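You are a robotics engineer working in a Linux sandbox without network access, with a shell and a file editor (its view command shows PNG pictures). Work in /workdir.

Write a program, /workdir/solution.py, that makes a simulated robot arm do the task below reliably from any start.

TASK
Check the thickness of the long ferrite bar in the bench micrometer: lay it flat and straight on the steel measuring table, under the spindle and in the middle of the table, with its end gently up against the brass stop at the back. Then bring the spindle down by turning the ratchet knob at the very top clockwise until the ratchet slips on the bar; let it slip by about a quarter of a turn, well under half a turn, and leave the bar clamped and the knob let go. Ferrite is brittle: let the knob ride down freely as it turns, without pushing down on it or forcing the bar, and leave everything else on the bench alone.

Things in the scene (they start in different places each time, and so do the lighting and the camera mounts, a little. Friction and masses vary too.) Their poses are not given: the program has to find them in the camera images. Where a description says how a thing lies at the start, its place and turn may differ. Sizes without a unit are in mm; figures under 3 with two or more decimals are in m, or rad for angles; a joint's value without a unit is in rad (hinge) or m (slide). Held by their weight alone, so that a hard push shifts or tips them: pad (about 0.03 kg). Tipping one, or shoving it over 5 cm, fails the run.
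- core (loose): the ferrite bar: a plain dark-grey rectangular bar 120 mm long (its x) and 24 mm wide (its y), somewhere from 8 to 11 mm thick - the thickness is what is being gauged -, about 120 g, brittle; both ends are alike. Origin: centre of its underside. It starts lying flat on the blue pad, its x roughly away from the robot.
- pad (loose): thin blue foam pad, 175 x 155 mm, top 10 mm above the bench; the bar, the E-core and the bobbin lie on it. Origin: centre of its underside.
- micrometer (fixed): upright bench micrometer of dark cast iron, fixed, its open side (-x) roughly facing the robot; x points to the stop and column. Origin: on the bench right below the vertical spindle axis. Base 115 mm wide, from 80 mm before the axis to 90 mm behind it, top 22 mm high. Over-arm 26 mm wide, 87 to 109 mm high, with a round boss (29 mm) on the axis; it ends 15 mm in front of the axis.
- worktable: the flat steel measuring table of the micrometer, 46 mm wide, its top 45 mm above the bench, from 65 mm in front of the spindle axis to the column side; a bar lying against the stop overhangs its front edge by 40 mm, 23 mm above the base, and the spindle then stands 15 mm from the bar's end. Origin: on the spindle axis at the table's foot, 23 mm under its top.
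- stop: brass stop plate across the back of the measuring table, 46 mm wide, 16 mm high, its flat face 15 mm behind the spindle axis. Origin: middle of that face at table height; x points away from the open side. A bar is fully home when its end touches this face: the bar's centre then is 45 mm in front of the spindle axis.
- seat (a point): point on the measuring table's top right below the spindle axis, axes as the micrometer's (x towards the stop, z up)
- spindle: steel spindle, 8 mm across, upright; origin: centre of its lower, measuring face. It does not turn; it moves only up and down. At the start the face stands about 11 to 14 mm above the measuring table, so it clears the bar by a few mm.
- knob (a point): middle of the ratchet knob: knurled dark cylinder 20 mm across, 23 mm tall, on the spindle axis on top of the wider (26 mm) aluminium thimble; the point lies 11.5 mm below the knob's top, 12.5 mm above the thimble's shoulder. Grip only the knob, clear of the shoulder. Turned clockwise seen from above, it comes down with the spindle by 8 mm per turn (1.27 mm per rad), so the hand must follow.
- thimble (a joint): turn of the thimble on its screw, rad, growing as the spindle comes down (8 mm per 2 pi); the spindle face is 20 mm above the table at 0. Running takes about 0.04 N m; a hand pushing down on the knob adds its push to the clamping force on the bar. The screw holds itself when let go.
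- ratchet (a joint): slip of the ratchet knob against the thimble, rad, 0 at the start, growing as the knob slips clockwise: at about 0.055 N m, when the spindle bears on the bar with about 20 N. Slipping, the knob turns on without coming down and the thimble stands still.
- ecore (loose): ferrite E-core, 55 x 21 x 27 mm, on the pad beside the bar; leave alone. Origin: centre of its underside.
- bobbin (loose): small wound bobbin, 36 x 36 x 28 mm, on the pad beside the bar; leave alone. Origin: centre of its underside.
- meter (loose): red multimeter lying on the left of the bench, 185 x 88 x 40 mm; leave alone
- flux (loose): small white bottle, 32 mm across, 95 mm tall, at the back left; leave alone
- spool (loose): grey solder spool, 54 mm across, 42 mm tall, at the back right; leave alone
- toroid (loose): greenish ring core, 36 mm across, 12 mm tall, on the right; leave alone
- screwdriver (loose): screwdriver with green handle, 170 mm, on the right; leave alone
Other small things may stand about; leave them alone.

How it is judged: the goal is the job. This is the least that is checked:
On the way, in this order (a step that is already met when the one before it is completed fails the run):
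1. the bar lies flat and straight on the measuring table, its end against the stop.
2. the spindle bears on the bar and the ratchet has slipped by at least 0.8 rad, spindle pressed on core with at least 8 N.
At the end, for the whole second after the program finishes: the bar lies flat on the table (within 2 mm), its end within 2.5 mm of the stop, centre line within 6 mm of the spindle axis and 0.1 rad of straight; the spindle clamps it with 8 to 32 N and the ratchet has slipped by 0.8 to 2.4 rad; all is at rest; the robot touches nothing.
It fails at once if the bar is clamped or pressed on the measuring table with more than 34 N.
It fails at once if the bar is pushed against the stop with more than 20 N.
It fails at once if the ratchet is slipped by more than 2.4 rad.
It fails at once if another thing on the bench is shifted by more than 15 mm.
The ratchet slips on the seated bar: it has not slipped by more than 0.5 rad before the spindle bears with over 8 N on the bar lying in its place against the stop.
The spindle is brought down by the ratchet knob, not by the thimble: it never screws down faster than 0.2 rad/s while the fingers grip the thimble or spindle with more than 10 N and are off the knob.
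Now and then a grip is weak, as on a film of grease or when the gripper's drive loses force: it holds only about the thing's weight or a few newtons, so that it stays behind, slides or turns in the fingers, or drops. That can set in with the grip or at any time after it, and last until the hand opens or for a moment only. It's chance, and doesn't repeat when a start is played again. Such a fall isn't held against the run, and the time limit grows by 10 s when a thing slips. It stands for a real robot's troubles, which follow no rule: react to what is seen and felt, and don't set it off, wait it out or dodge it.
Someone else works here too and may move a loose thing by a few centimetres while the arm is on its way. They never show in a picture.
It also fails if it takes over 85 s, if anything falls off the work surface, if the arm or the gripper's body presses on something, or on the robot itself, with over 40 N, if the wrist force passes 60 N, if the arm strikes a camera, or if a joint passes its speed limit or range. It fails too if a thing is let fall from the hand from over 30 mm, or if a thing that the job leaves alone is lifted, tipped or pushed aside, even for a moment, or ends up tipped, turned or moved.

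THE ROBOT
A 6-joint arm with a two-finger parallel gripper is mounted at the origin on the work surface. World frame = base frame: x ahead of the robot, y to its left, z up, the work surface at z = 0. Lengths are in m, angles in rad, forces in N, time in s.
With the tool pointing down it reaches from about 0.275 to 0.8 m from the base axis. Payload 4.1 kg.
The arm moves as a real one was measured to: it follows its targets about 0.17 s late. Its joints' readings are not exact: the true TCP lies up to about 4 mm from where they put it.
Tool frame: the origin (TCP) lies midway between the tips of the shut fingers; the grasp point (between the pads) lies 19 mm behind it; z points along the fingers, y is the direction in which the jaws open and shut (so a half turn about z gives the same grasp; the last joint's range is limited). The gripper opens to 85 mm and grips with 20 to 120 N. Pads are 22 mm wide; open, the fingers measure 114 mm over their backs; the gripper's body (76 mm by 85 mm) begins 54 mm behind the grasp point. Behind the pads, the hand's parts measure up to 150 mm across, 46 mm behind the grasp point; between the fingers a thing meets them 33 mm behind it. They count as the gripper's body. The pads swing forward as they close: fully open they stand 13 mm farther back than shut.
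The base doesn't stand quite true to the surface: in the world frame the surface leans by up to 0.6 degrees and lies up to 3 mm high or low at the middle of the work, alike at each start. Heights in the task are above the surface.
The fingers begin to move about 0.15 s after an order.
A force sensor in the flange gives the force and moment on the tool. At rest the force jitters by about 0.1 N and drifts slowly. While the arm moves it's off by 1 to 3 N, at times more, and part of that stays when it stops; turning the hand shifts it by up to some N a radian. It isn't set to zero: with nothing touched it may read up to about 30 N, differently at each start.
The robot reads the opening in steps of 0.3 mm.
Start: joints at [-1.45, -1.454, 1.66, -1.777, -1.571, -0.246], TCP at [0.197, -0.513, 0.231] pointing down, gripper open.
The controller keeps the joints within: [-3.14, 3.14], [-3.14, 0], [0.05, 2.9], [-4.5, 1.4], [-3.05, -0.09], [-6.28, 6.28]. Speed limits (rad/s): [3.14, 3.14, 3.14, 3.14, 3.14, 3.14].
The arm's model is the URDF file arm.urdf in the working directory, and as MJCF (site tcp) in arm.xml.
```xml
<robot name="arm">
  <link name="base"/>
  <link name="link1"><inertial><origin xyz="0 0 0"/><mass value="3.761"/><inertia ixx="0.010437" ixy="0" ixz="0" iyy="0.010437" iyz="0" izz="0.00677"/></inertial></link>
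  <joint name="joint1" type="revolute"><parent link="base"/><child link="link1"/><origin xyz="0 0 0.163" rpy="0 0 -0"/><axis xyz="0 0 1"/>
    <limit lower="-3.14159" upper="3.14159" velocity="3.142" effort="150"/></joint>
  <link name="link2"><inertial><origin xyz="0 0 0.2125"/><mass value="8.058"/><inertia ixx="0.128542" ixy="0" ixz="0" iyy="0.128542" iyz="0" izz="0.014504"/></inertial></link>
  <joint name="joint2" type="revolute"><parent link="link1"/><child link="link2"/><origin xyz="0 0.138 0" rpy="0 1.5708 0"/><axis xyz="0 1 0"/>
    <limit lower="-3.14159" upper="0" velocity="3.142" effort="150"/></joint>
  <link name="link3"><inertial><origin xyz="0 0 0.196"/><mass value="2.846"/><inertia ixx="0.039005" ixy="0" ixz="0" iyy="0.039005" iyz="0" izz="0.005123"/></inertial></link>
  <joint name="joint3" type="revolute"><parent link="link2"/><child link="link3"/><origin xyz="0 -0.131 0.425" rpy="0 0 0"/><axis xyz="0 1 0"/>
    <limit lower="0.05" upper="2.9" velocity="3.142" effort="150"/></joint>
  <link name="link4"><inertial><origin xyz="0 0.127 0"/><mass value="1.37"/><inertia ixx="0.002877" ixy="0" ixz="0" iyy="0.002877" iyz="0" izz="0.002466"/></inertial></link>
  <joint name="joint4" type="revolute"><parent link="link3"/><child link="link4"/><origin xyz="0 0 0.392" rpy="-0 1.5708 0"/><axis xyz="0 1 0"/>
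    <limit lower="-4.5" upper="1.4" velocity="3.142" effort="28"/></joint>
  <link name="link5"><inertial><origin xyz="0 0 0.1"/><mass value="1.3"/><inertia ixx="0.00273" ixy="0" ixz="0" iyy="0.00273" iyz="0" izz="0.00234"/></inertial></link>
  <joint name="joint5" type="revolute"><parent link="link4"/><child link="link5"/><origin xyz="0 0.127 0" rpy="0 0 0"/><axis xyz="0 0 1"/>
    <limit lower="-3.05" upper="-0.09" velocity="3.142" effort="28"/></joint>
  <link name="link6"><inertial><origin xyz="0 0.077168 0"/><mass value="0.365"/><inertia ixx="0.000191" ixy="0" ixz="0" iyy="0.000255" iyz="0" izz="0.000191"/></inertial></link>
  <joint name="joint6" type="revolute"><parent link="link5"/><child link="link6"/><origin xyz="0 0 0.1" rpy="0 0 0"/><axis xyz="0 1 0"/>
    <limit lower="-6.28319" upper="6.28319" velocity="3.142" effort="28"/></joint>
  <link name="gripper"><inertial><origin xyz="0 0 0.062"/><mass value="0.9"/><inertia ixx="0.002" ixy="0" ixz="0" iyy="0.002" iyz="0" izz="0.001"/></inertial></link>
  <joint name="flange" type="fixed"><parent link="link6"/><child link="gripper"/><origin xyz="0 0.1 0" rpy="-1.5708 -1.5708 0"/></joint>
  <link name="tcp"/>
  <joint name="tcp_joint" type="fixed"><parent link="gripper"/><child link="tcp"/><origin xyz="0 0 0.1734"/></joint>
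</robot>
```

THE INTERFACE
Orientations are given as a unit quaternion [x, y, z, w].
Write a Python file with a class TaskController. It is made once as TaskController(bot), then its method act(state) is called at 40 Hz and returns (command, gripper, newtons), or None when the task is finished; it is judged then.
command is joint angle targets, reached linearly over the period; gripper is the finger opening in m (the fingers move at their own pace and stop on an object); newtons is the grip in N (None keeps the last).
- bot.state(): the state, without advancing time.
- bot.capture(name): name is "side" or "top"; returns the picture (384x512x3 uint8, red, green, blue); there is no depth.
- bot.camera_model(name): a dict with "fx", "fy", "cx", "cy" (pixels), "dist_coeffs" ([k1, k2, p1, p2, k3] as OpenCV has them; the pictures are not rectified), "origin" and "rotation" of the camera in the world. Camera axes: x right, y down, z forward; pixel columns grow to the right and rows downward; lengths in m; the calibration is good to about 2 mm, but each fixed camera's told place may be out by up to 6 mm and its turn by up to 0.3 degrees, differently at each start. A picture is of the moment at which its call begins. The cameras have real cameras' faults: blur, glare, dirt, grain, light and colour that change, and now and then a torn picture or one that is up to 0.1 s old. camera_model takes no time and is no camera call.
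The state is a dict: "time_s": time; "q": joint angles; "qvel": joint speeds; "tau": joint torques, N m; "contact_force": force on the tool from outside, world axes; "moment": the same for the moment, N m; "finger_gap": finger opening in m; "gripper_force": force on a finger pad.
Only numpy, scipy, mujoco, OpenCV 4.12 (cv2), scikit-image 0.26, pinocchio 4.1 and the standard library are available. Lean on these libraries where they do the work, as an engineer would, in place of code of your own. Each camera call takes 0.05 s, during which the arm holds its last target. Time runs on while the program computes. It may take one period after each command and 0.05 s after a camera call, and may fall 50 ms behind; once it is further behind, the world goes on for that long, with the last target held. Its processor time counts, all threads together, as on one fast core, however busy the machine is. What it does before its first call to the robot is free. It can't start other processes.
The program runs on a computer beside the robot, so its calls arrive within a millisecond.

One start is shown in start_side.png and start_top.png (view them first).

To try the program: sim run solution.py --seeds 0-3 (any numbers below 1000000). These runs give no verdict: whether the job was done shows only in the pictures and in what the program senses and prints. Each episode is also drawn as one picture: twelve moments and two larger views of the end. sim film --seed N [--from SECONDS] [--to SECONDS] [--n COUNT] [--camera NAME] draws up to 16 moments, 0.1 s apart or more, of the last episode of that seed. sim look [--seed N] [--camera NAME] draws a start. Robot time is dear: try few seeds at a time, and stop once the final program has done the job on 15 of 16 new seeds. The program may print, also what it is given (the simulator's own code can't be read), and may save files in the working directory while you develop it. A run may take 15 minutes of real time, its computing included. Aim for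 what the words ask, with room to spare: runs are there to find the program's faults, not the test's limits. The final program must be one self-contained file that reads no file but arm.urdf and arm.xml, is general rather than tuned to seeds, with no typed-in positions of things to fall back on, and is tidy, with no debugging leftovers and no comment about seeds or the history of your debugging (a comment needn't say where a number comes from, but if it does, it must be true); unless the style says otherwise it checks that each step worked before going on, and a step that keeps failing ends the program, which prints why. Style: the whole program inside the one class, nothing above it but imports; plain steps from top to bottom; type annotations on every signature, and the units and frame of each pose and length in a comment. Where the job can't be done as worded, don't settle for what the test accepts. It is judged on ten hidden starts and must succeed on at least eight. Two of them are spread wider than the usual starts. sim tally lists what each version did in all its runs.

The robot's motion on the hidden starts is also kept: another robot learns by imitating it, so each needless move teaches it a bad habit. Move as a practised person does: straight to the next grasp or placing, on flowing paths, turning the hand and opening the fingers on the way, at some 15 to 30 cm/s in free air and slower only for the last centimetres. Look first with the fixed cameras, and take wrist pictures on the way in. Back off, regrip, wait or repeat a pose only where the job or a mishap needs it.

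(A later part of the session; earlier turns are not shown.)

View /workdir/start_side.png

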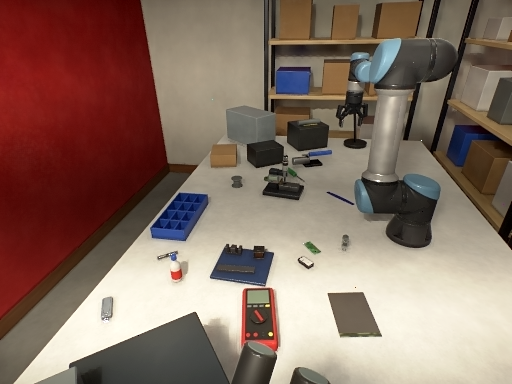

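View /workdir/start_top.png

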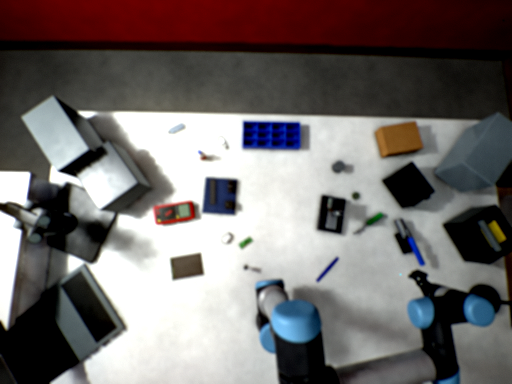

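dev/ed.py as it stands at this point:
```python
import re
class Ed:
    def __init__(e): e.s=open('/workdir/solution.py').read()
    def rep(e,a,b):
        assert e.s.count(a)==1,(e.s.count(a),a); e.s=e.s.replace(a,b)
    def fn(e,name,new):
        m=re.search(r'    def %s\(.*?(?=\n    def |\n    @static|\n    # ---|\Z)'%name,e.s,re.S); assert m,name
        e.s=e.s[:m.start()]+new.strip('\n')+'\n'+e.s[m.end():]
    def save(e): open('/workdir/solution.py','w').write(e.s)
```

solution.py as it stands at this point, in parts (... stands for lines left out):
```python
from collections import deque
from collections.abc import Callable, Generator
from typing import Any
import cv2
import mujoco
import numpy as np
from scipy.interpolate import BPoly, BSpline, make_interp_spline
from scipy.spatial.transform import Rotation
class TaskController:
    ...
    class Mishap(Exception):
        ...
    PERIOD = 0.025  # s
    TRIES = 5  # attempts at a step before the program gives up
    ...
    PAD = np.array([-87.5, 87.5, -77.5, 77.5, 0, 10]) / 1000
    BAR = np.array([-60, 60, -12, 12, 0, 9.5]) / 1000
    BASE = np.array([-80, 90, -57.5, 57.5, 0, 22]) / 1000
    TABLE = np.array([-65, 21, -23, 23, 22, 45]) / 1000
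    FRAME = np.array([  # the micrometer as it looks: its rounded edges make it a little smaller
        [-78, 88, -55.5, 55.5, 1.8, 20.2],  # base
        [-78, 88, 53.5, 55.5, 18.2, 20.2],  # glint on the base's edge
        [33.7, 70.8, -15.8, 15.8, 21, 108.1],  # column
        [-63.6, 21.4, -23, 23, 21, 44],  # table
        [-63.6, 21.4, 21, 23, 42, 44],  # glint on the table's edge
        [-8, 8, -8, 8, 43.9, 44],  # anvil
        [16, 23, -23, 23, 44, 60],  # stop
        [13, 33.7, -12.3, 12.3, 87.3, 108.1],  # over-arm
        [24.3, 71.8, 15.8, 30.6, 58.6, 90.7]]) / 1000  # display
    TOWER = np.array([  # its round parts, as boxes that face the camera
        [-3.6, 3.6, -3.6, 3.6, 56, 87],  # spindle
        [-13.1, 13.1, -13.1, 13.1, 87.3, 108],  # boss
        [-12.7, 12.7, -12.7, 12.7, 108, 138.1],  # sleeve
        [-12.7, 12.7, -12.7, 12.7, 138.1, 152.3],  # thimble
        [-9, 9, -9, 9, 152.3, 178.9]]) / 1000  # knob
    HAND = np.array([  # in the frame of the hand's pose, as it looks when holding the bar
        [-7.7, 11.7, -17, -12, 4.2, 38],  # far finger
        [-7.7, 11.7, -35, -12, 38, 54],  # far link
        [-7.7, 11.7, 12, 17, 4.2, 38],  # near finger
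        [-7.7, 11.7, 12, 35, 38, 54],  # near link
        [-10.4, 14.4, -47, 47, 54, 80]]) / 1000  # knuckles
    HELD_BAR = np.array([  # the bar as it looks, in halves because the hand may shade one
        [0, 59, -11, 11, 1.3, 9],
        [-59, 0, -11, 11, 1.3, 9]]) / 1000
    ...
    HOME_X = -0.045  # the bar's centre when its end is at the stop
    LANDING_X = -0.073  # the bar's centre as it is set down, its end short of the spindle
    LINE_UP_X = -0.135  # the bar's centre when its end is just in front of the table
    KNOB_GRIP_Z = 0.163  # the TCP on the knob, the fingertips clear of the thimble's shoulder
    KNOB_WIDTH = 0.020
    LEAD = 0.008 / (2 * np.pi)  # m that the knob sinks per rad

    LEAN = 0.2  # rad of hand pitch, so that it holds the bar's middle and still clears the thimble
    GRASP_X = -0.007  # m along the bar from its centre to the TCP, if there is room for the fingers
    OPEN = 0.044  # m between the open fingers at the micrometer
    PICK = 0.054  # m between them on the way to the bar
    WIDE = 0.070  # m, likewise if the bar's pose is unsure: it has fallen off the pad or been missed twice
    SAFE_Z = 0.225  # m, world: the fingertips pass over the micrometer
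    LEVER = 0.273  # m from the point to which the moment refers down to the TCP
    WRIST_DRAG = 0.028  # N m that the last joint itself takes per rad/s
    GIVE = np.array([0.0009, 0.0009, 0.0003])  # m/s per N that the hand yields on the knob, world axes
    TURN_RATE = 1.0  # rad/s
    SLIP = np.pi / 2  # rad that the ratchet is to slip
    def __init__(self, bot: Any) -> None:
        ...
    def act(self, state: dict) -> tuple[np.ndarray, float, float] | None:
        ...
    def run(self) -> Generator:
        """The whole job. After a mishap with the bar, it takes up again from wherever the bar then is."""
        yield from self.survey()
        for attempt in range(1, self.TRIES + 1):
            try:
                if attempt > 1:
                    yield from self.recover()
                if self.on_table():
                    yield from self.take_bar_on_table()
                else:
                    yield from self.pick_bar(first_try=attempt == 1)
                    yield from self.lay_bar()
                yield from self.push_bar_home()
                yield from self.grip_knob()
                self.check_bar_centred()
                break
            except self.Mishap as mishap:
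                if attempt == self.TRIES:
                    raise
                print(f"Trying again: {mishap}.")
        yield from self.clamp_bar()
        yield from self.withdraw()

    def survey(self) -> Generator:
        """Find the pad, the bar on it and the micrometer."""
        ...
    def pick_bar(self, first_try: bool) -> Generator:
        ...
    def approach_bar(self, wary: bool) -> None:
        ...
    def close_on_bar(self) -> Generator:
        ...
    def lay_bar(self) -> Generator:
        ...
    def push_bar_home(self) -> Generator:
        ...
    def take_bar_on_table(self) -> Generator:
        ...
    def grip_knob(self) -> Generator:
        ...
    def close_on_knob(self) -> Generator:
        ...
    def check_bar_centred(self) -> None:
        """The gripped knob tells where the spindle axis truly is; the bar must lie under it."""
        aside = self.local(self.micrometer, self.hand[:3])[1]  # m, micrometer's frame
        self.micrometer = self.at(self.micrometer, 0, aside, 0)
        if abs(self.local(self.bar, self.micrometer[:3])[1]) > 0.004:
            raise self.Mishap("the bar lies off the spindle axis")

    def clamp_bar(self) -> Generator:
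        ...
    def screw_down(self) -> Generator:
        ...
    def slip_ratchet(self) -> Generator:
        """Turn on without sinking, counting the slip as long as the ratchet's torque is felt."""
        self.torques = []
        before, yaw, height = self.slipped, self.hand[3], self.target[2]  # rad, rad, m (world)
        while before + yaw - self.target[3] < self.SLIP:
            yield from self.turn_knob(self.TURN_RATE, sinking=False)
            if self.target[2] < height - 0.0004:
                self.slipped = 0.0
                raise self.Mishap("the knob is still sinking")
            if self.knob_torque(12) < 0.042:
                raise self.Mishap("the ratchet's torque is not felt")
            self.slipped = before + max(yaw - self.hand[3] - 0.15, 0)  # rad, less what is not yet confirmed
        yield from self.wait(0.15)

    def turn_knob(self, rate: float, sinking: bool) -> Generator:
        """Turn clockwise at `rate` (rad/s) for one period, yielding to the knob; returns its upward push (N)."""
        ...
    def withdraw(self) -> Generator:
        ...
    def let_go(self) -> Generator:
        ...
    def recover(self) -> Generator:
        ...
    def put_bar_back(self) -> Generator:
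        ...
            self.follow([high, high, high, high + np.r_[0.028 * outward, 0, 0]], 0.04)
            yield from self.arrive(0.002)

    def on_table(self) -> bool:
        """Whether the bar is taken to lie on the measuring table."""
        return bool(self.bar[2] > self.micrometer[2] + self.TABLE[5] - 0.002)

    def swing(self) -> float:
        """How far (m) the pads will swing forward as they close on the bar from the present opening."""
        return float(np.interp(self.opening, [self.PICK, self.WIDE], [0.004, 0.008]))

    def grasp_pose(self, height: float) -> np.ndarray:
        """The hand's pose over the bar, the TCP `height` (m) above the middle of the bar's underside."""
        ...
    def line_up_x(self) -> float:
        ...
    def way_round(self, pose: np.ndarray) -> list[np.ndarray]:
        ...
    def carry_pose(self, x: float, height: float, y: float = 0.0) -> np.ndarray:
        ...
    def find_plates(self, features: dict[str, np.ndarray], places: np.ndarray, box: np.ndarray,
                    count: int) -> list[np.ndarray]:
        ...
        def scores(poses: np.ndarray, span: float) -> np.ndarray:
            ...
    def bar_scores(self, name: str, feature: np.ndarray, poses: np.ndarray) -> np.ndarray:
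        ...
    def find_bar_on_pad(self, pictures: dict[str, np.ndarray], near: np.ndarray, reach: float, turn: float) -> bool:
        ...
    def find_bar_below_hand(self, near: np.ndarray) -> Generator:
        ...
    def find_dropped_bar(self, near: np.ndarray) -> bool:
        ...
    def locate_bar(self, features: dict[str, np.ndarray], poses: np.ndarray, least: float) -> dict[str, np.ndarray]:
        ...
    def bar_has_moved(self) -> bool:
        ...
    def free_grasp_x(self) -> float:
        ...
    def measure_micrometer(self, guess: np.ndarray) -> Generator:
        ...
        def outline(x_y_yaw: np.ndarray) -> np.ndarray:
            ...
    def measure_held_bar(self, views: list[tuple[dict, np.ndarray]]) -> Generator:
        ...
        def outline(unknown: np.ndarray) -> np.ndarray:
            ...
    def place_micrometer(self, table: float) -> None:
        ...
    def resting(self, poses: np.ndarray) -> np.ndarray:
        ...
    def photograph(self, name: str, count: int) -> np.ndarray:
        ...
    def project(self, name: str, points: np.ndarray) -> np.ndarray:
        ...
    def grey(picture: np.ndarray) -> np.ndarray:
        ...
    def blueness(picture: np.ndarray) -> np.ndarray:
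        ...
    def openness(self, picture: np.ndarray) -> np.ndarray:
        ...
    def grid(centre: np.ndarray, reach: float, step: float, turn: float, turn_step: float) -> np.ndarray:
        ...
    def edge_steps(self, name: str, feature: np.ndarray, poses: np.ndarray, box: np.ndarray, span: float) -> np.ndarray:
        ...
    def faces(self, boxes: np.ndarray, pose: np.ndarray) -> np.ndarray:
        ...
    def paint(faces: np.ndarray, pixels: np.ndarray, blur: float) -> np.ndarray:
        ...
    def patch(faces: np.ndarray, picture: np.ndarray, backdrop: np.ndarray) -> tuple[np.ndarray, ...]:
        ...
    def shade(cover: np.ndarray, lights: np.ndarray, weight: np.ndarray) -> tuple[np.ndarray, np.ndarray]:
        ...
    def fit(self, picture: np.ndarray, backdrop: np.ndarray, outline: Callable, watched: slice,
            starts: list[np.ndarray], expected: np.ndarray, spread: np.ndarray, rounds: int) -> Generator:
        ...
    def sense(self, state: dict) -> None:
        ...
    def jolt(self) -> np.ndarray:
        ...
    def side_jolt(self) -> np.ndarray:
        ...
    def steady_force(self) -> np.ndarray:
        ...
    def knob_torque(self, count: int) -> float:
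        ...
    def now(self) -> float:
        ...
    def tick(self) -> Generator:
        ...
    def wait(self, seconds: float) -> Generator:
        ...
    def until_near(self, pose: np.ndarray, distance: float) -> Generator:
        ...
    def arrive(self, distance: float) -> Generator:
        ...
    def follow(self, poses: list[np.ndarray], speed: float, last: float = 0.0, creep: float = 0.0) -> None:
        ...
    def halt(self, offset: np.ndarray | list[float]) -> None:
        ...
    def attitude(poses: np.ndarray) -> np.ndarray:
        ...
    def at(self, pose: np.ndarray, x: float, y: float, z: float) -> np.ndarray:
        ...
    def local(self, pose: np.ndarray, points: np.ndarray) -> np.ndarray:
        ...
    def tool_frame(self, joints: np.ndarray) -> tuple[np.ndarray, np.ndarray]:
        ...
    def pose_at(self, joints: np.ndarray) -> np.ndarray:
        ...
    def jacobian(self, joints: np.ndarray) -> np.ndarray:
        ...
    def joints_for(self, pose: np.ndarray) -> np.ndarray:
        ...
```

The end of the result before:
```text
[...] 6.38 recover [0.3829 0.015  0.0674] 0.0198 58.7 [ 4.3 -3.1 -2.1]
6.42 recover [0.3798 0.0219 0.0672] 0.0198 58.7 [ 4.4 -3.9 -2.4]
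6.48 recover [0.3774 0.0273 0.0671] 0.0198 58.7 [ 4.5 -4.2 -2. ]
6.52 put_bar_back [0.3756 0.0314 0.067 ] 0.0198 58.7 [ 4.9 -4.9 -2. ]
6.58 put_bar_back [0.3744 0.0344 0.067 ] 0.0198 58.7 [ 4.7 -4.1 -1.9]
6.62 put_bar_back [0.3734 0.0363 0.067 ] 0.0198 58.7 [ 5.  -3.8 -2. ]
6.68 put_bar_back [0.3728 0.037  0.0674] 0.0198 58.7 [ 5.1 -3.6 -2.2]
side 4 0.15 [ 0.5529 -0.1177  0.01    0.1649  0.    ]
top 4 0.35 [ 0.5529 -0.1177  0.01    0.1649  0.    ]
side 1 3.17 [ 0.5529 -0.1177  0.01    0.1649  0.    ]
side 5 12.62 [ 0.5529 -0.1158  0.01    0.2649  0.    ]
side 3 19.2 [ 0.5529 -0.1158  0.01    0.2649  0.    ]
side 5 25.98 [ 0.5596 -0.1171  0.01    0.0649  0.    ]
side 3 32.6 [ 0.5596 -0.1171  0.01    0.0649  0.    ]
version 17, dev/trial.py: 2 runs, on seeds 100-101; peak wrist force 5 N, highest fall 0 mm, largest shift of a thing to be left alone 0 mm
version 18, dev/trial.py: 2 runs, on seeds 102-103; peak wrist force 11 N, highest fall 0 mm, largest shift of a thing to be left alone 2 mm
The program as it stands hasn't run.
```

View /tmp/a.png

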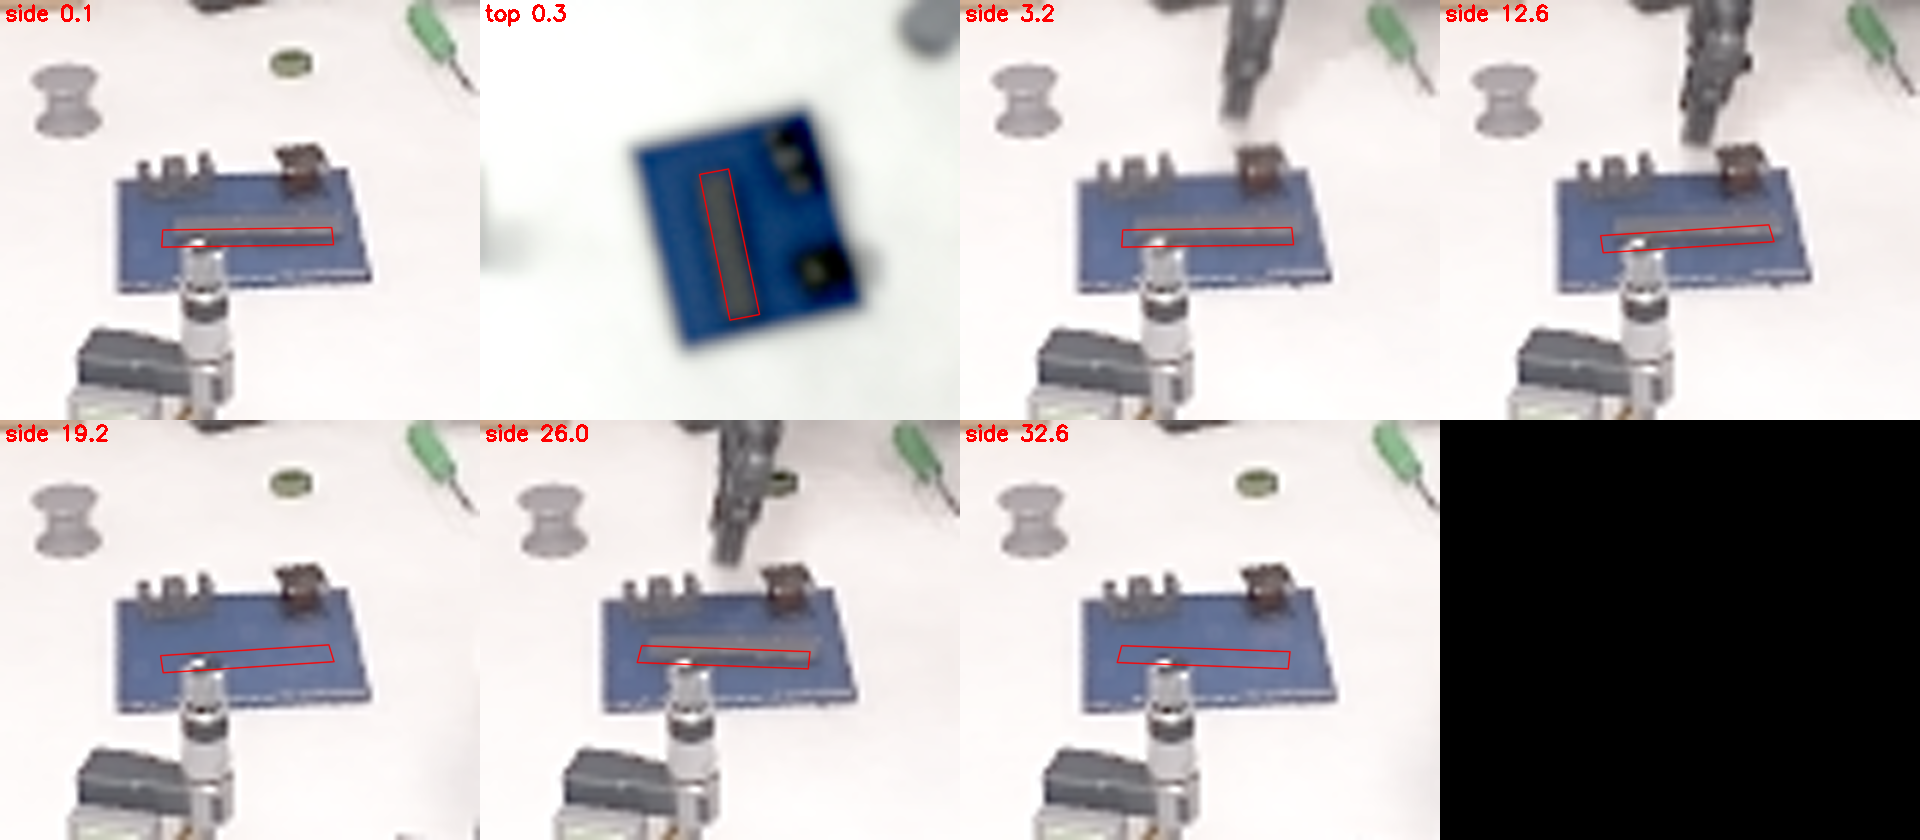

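```bash
cd /workdir && python dev/summ.py 4 5 6 7 8 9 10 11 12 13 14 15 16 17 18 19 22 100 101 103 | cut -c1-100; cat dev/paths.py | head -60
```

```text
   4 padz   4.1 pk  7.1 | land dz  3.5 pk 5.3 slideFz -0.5 stop  4.2 short  1.6 s  2.4 sag  0.0 | kn
   5 padz   8.4 pk  7.5 | land dz -3.4 pk 3.8 slideFz -0.2 stop  4.0 short -0.7 s  3.5 sag  0.0 | kn
   6 padz   6.0 pk 10.8 | land dz  2.6 pk 6.8 slideFz -0.1 stop  4.3 short  1.7 s -0.2 sag  0.3 | kn
   7 padz   7.3 pk  9.0 | land dz -0.9 pk 5.1 slideFz -0.2 stop  4.2 short  0.7 s  7.5 sag  0.5 | kn
   8 padz   4.8 pk  8.7 | land dz  2.8 pk 5.8 slideFz  0.0 stop  3.4 short -0.2 s  1.1 sag  0.7 | kn
   9 padz   6.2 pk  6.7 | land dz -0.8 pk 4.5 slideFz -0.3 stop  3.2 short -0.9 s  8.0 sag  0.0 | kn
  10 padz   5.8 pk  8.3 | land dz  2.5 pk 4.2 slideFz -0.3 stop  3.4 short  0.6 s  8.8 sag  0.0 | kn
  11 padz   7.1 pk  9.4 | land dz  0.1 pk 4.0 slideFz  0.1 stop  3.1 short  0.7 s  8.7 sag  0.8 | kn
  12 padz   7.4 pk  6.9 | land dz -1.5 pk 5.4 slideFz -0.4 stop  3.2 short -0.2 s  6.9 sag  0.2 | kn
  13 padz   6.7 pk  8.7 | land dz -1.5 pk 4.0 slideFz -0.8 stop  4.3 short  0.1 s  7.9 sag  0.2 | kn
  14 padz   7.4 pk 10.9 | land dz -2.1 pk 4.6 slideFz -0.1 stop  3.5 short -0.0 s  8.6 sag  0.0 | kn
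  15 padz   4.7 pk  6.1 | land dz  3.9 pk 6.5 slideFz  0.1 stop 24.4 short 12.5 s -1.0 sag  0.0 | kn
  16 padz   6.8 pk  9.3 | land dz -1.8 pk 3.6 slideFz -0.2 stop  3.4 short  0.6 s 14.4 sag  0.3 | kn
  17 padz   5.3 pk  8.4 | land dz  2.4 pk 4.4 slideFz  0.1 stop  3.7 short  0.5 s 11.3 sag  0.0 | kn
  18 padz   7.7 pk  9.5 | land dz -2.2 pk 4.2 slideFz -0.2 stop  4.3 short -0.7 s  7.1 sag  0.1 | kn
  19 padz   7.8 pk 10.7 | land dz -1.9 pk 6.1 slideFz -0.3 stop  3.8 short  0.7 s -1.8 sag  0.1 | kn
  22 padz   6.8 pk  7.1 | land dz -0.5 pk 5.1 slideFz -0.3 stop  3.5 short  1.8 s 10.6 sag  1.1 | kn
 100 padz   3.3 pk  7.6 | land dz  3.7 pk 4.3 slideFz -0.2 stop  3.5 short  1.8 s 10.4 sag  1.2 | kn
 101 padz   5.6 pk  5.8 | land dz -2.5 pk 4.5 slideFz -0.5 stop  3.9 short -0.1 s  3.9 sag  0.4 | kn
 103 padz   6.0 pk  8.6 | land dz -1.9 pk 5.6 slideFz  0.1 stop  3.0 short  0.4 s  5.5 sag  0.4 | kn
from fake import *
np.set_printoptions(suppress=True,precision=3,linewidth=200)
rng=np.random.default_rng(0); d=load(0)
def boxpts(b,n=4): return np.stack(np.meshgrid(*[np.linspace(b[2*i],b[2*i+1],n) for i in range(3)]),-1).reshape(-1,3)
def dist(p,b): b=b.reshape(3,2); return np.linalg.norm(np.maximum(np.maximum(b[:,0]-p,p-b[:,1]),0),axis=-1).min()
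HB=np.vstack([boxpts(np.array(b)/1e3) for b in([-11,11,-35,35,0,40],[-19,19,-70,70,45,75],[-38,38,-43,43,73,170],[-42,42,-42,42,170,330])])
BP=boxpts(TC.BAR,5); MB=np.array([[-15,75,-20,32,45,110],[-14,14,-14,14,87,184],[-65,21,-23,23,0,45],[-80,90,-58,58,0,22]])/1e3
def track(c):
    t=np.arange(c.path.t[0],c.path.t[-1]+.5,.025); X=c.path(np.minimum(t,c.path.t[-1])); Y=X.copy()
    for i in range(1,len(X)): Y[i]=Y[i-1]+(X[i]-Y[i-1])*.145
    return Y,c.path.t[-1]-c.path.t[0]
R=[];im=np.full((900,1500,3),255,np.uint8); n=0
while len(R)<150:
    def pos(): 
        while True:
            p=rng.uniform([.44,-.33],[.7,.33])
            if .46<np.hypot(*p)<.74: return p
    p,m=pos(),pos()
    if abs(p[1]-m[1])<.18: continue
    c=TC(Bot(d)); c.pad=np.r_[p,0,rng.uniform(-.7,.7),0]; c.micrometer=np.r_[m,0,rng.uniform(-.45,.45),0]
    c.bar=c.at(c.pad,0,.025,.01); c.bar[3]+=rng.uniform(-.28,.28); c.spot=c.bar.copy()
    c.approach_bar(); Y0,T0=track(c); c.path=None
    a=min(dist(c.local(c.micrometer,HB@c.attitude(y).T+y[:3]),b) for y in Y0[::2] for b in MB)
    c.target=c.grasp_pose(.0022); g=c.lay_bar(); next(g); Y,T=track(c)
    bar=[(BP+c.in_hand)@c.attitude(y*[1,1,1,1,0]).T+y[:3] for y in Y]
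    h=min(dist(c.local(c.micrometer,HB@c.attitude(y).T+y[:3]),b) for y in Y for b in MB)
    bm=min(dist(c.local(c.micrometer,q),b) for q in bar for b in MB)
    ob=np.array([-78,78,-72,-32,0,38])/1e3; bo=min(dist(c.local(c.pad,q),ob) for q in bar)
    over=sum(dist(c.local(c.pad,q)*[1,1,0],ob)<.005 for q in bar)*.025
    Q=np.array([c.joints_for(y) for y in np.vstack([Y0,Y])])
    R.append([a,h,bm,bo,over,np.hypot(Y[:,0],Y[:,1]).min(),Q[:,2].max(),Q[-1,5],T0,T])
    if n<15:
        o=np.array([n%5*300+150,n//5*300+440]); f=lambda P:np.int32(o-P[:,[1,0]]*[400,560]*[1,1]*np.array([1,400/560])-[0,60]); n+=1
        for pose,b in((c.pad,c.PAD),(c.pad,ob),(c.micrometer,c.BASE),(c.bar,c.BAR)):
            cv2.polylines(im,[f(np.array([c.at(pose,b[i],b[j],0) for i,j in((0,2),(1,2),(1,3),(0,3))]))],True,(0,0,0))
        cv2.polylines(im,[f(Y)],False,(0,0,255))
R=np.array(R); print('approach hand-mic, carry hand-mic, bar-mic, bar-things, s over things, rmin, q3max, q6, T0, T'); print(R.min(0)); print(np.median(R,0)); print(R.mean(0)); print(R.max(0)); cv2.imwrite('/tmp/a.png',im)
```

```bash
cd /workdir && python - <<'P'
import sys; sys.path.insert(0,'dev')
from ed import Ed
e=Ed()
e.rep("GRASP_X = -0.007  #","GRASP_X = -0.010  #")
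e.rep('''        yield from self.wait(0.15)

    def turn_knob''','''        yield from self.wait(0.15)
        self.slipped = before + yaw - self.target[3]

    def turn_knob''')
e.rep('''        yield from self.withdraw()
''','''        yield from self.withdraw()
        print(f"The bar is clamped {1000 * self.off_axis():.1f} mm off the axis; "
              f"the ratchet slipped {self.slipped:.2f} rad.")
''')
e.rep("if abs(self.local(self.bar, self.micrometer[:3])[1]) > 0.004:","if self.off_axis() > 0.004:")
e.rep('''    def swing(self)''','''    def off_axis(self) -> float:
        """How far (m) the bar's centre line passes from the spindle axis."""
        return float(abs(self.local(self.bar, self.micrometer[:3])[1]))

    def swing(self)''')
e.rep("so that it holds the bar's middle and still clears the thimble","so that it holds the bar near its middle and still clears the thimble")
e.save()
P
sed -i 's/c.approach_bar()/c.approach_bar(False)/' dev/paths.py; python dev/paths.py; awk 'length>120' solution.py; sim run solution.py --seeds 200-201
```

```text
approach hand-mic, carry hand-mic, bar-mic, bar-things, s over things, rmin, q3max, q6, T0, T
[ 0.024  0.03   0.02   0.02   0.     0.316  2.065 -1.396  3.508  1.205]
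[ 0.159  0.074  0.027  0.032  0.     0.425  2.414 -0.284  4.497  2.286]
[ 0.171  0.077  0.034  0.033  0.142  0.423  2.407 -0.249  4.546  2.311]
[0.46  0.124 0.07  0.045 0.625 0.554 2.646 1.172 5.7   3.591]
seed 200: ran (22.71 s, 0.18 s of it while the program computed)
  peaks (forces smoothed over 0.04 s; joint_speed as a share of its limit): {'wrist_N': 7.02, 'joint_speed': 0.32}
  printed:
    The bar is clamped 2.0 mm off the axis; the ratchet slipped 1.59 rad.
seed 201: ran (20.85 s, 0.2 s of it while the program computed)
  peaks (forces smoothed over 0.04 s; joint_speed as a share of its limit): {'wrist_N': 5.11, 'joint_speed': 0.32}
  printed:
    The bar is clamped 0.2 mm off the axis; the ratchet slipped 1.59 rad.
seed 200 drawn, picture: /workdir/pics/film_69_200.png
seed 201 drawn, picture: /workdir/pics/film_69_201.png
2 run
```

```bash
cd /workdir && sim run solution.py --seeds 202-207; cat > dev/ends.py <<'P'
import sys,glob,cv2,numpy as np
T=[]
for s in sys.argv[1:]:
    f=sorted(glob.glob(f'/workdir/pics/film_*_{s}.png'),key=lambda p:int(p.split('_')[1]))[-1]; im=cv2.imread(f)
    cr=im[675+160:675+340,600+230:600+430]; cr=cv2.resize(cr,None,fx=2.4,fy=2.4,interpolation=cv2.INTER_CUBIC); cv2.putText(cr,s,(5,20),0,.7,(0,0,255),2); T.append(cr)
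T+=[T[0]*0]*(-len(T)%4); cv2.imwrite('/tmp/a.png',np.vstack([np.hstack(T[i:i+4]) for i in range(0,len(T),4)]))
P
python dev/ends.py 200 201 202 203 204 205 206 207
```

View /tmp/a.png

```text
seed 202: ran (22.54 s, 0.24 s of it while the program computed)
  peaks (forces smoothed over 0.04 s; joint_speed as a share of its limit): {'wrist_N': 6.14, 'joint_speed': 0.32}
  printed:
    The bar is clamped 0.6 mm off the axis; the ratchet slipped 1.59 rad.
seed 203: ran (23.22 s, 0.2 s of it while the program computed)
  peaks (forces smoothed over 0.04 s; joint_speed as a share of its limit): {'wrist_N': 5.61, 'joint_speed': 0.32}
  printed:
    The bar is clamped 0.8 mm off the axis; the ratchet slipped 1.59 rad.
seed 204: ran (22.57 s, 0.2 s of it while the program computed)
  peaks (forces smoothed over 0.04 s; joint_speed as a share of its limit): {'wrist_N': 4.62, 'joint_speed': 0.32}
  printed:
    The bar is clamped 1.0 mm off the axis; the ratchet slipped 1.59 rad.
seed 205: ran (22.46 s, 0.18 s of it while the program computed)
  peaks (forces smoothed over 0.04 s; joint_speed as a share of its limit): {'wrist_N': 7.29, 'joint_speed': 0.32}
  printed:
    The bar is clamped 1.7 mm off the axis; the ratchet slipped 1.59 rad.
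seed 206: ran (21.93 s, 0.18 s of it while the program computed)
  peaks (forces smoothed over 0.04 s; joint_speed as a share of its limit): {'wrist_N': 4.88, 'joint_speed': 0.35}
  printed:
    The bar is clamped 1.2 mm off the axis; the ratchet slipped 1.59 rad.
seed 207: ran (21.38 s, 0.18 s of it while the program computed)
  peaks (forces smoothed over 0.04 s; joint_speed as a share of its limit): {'wrist_N': 7.38, 'joint_speed': 0.32}
  printed:
    The bar is clamped 0.2 mm off the axis; the ratchet slipped 1.59 rad.
seed 202 drawn, picture: /workdir/pics/film_75_202.png
seed 203 drawn, picture: /workdir/pics/film_75_203.png
seed 204 drawn, picture: /workdir/pics/film_75_204.png
seed 205 drawn, picture: /workdir/pics/film_75_205.png
seed 206 drawn, picture: /workdir/pics/film_75_206.png
seed 207 drawn, picture: /workdir/pics/film_75_207.png
6 run
```

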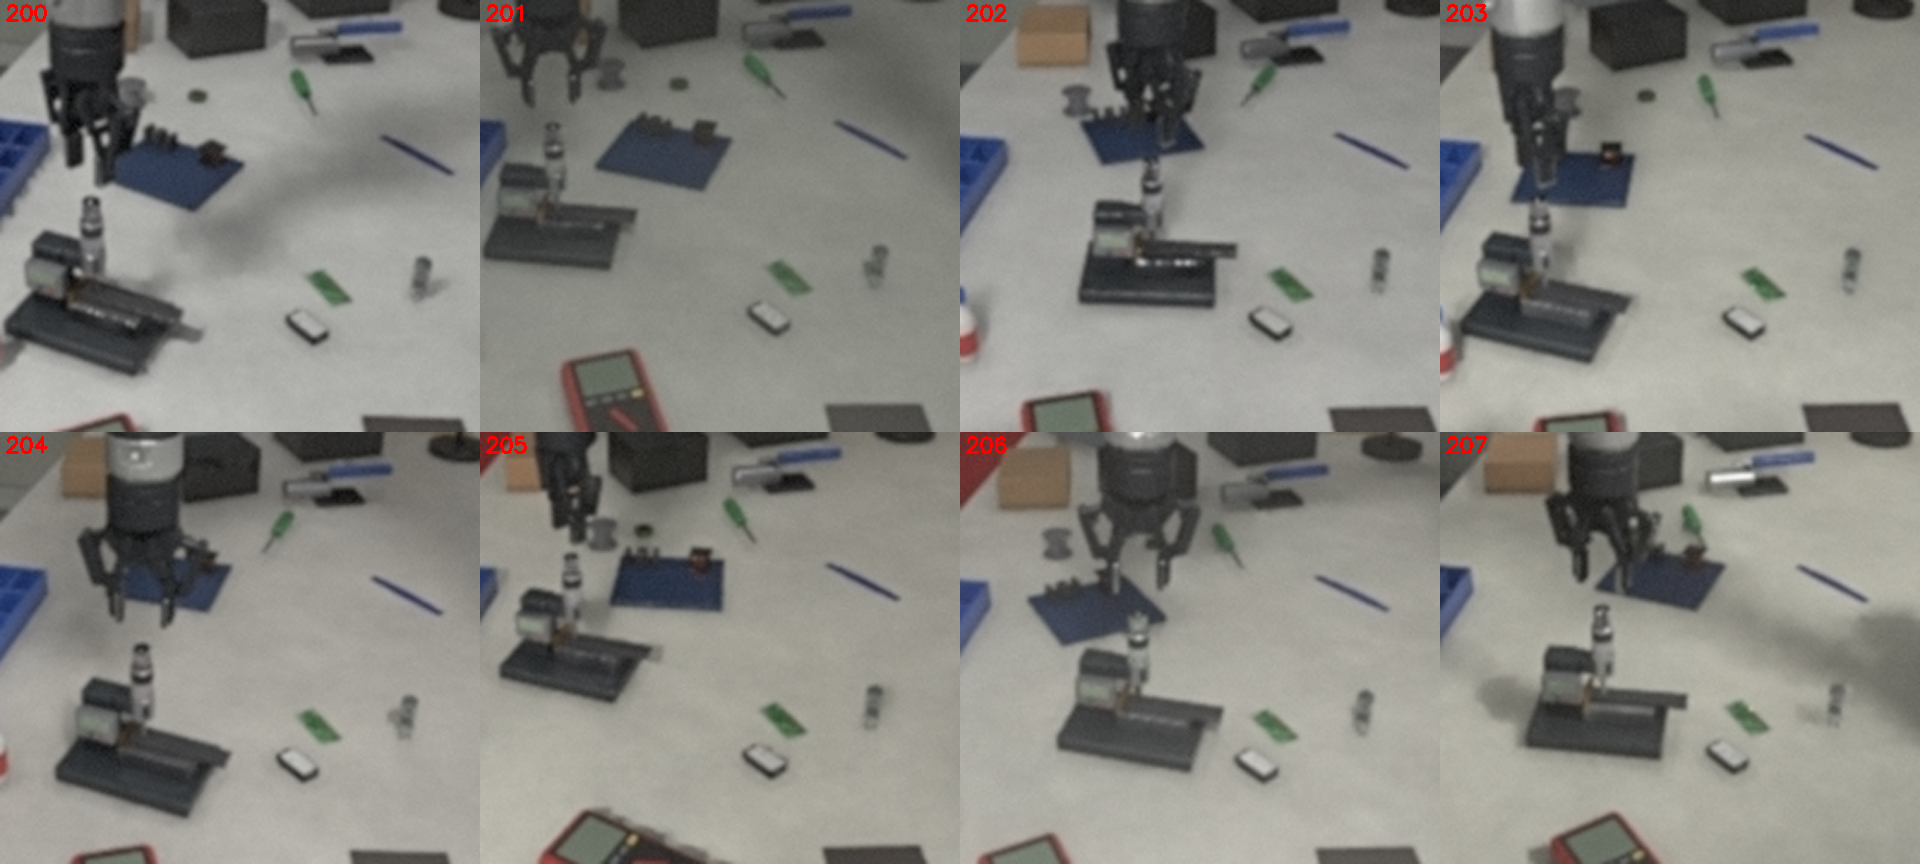

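```bash
cd /workdir && sim run solution.py --seeds 208-211 | grep -v drawn; sim run solution.py --seeds 212-215 | grep -v drawn; python dev/ends.py 208 209 210 211 212 213 214 215; sim tally | tail -4
```

View /tmp/a.png

```text
seed 208: ran (27.19 s, 0.22 s of it while the program computed)
  peaks (forces smoothed over 0.04 s; joint_speed as a share of its limit): {'wrist_N': 6.42, 'joint_speed': 0.32}
  printed:
    Trying again: the bar slipped in the fingers.
    The bar is clamped 0.2 mm off the axis; the ratchet slipped 1.59 rad.
seed 209: ran (22.53 s, 0.21 s of it while the program computed)
  peaks (forces smoothed over 0.04 s; joint_speed as a share of its limit): {'wrist_N': 6.77, 'joint_speed': 0.32}
  printed:
    The bar is clamped 0.2 mm off the axis; the ratchet slipped 1.59 rad.
seed 210: ran (23.69 s, 0.22 s of it while the program computed)
  peaks (forces smoothed over 0.04 s; joint_speed as a share of its limit): {'wrist_N': 6.32, 'joint_speed': 0.32}
  printed:
    The bar is clamped 0.3 mm off the axis; the ratchet slipped 1.59 rad.
seed 211: ran (21.12 s, 0.2 s of it while the program computed)
  peaks (forces smoothed over 0.04 s; joint_speed as a share of its limit): {'wrist_N': 5.66, 'joint_speed': 0.32}
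  printed:
    The bar is clamped 1.5 mm off the axis; the ratchet slipped 1.59 rad.
4 run
seed 212: ran (24.2 s, 0.17 s of it while the program computed)
  peaks (forces smoothed over 0.04 s; joint_speed as a share of its limit): {'wrist_N': 6.08, 'joint_speed': 0.32}
  printed:
    The bar is clamped 0.0 mm off the axis; the ratchet slipped 1.59 rad.
seed 213: ran (23.78 s, 0.21 s of it while the program computed)
  peaks (forces smoothed over 0.04 s; joint_speed as a share of its limit): {'wrist_N': 6.5, 'joint_speed': 0.32}
  printed:
    The bar is clamped 1.9 mm off the axis; the ratchet slipped 1.59 rad.
seed 214: ran (36.08 s, 0.21 s of it while the program computed)
  peaks (forces smoothed over 0.04 s; joint_speed as a share of its limit): {'wrist_N': 13.79, 'joint_speed': 0.32}
  printed:
    Trying again: the bar sits badly in the hand.
    The bar is clamped 0.4 mm off the axis; the ratchet slipped 1.59 rad.
seed 215: ran (32.37 s, 0.22 s of it while the program computed)
  peaks (forces smoothed over 0.04 s; joint_speed as a share of its limit): {'wrist_N': 17.31, 'joint_speed': 0.32}
  printed:
    Trying again: the hand bumped into something.
    Trying again: the hand bumped into something.
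    Trying again: the hand bumped into something.
    Trying again: the hand bumped into something.
    Giving up: the hand bumped into something.
4 run
version 16, dev/trial.py: 1 runs, on seeds 3; peak wrist force 47 N, highest fall 0 mm, largest shift of a thing to be left alone 7 mm
version 17, dev/trial.py: 2 runs, on seeds 100-101; peak wrist force 5 N, highest fall 0 mm, largest shift of a thing to be left alone 0 mm
version 18, dev/trial.py: 2 runs, on seeds 102-103; peak wrist force 11 N, highest fall 0 mm, largest shift of a thing to be left alone 2 mm
version 19, solution.py as it stands: 16 runs, on seeds 200-215; peak wrist force 17 N, highest fall 5 mm, largest shift of a thing to be left alone 2 mm
```

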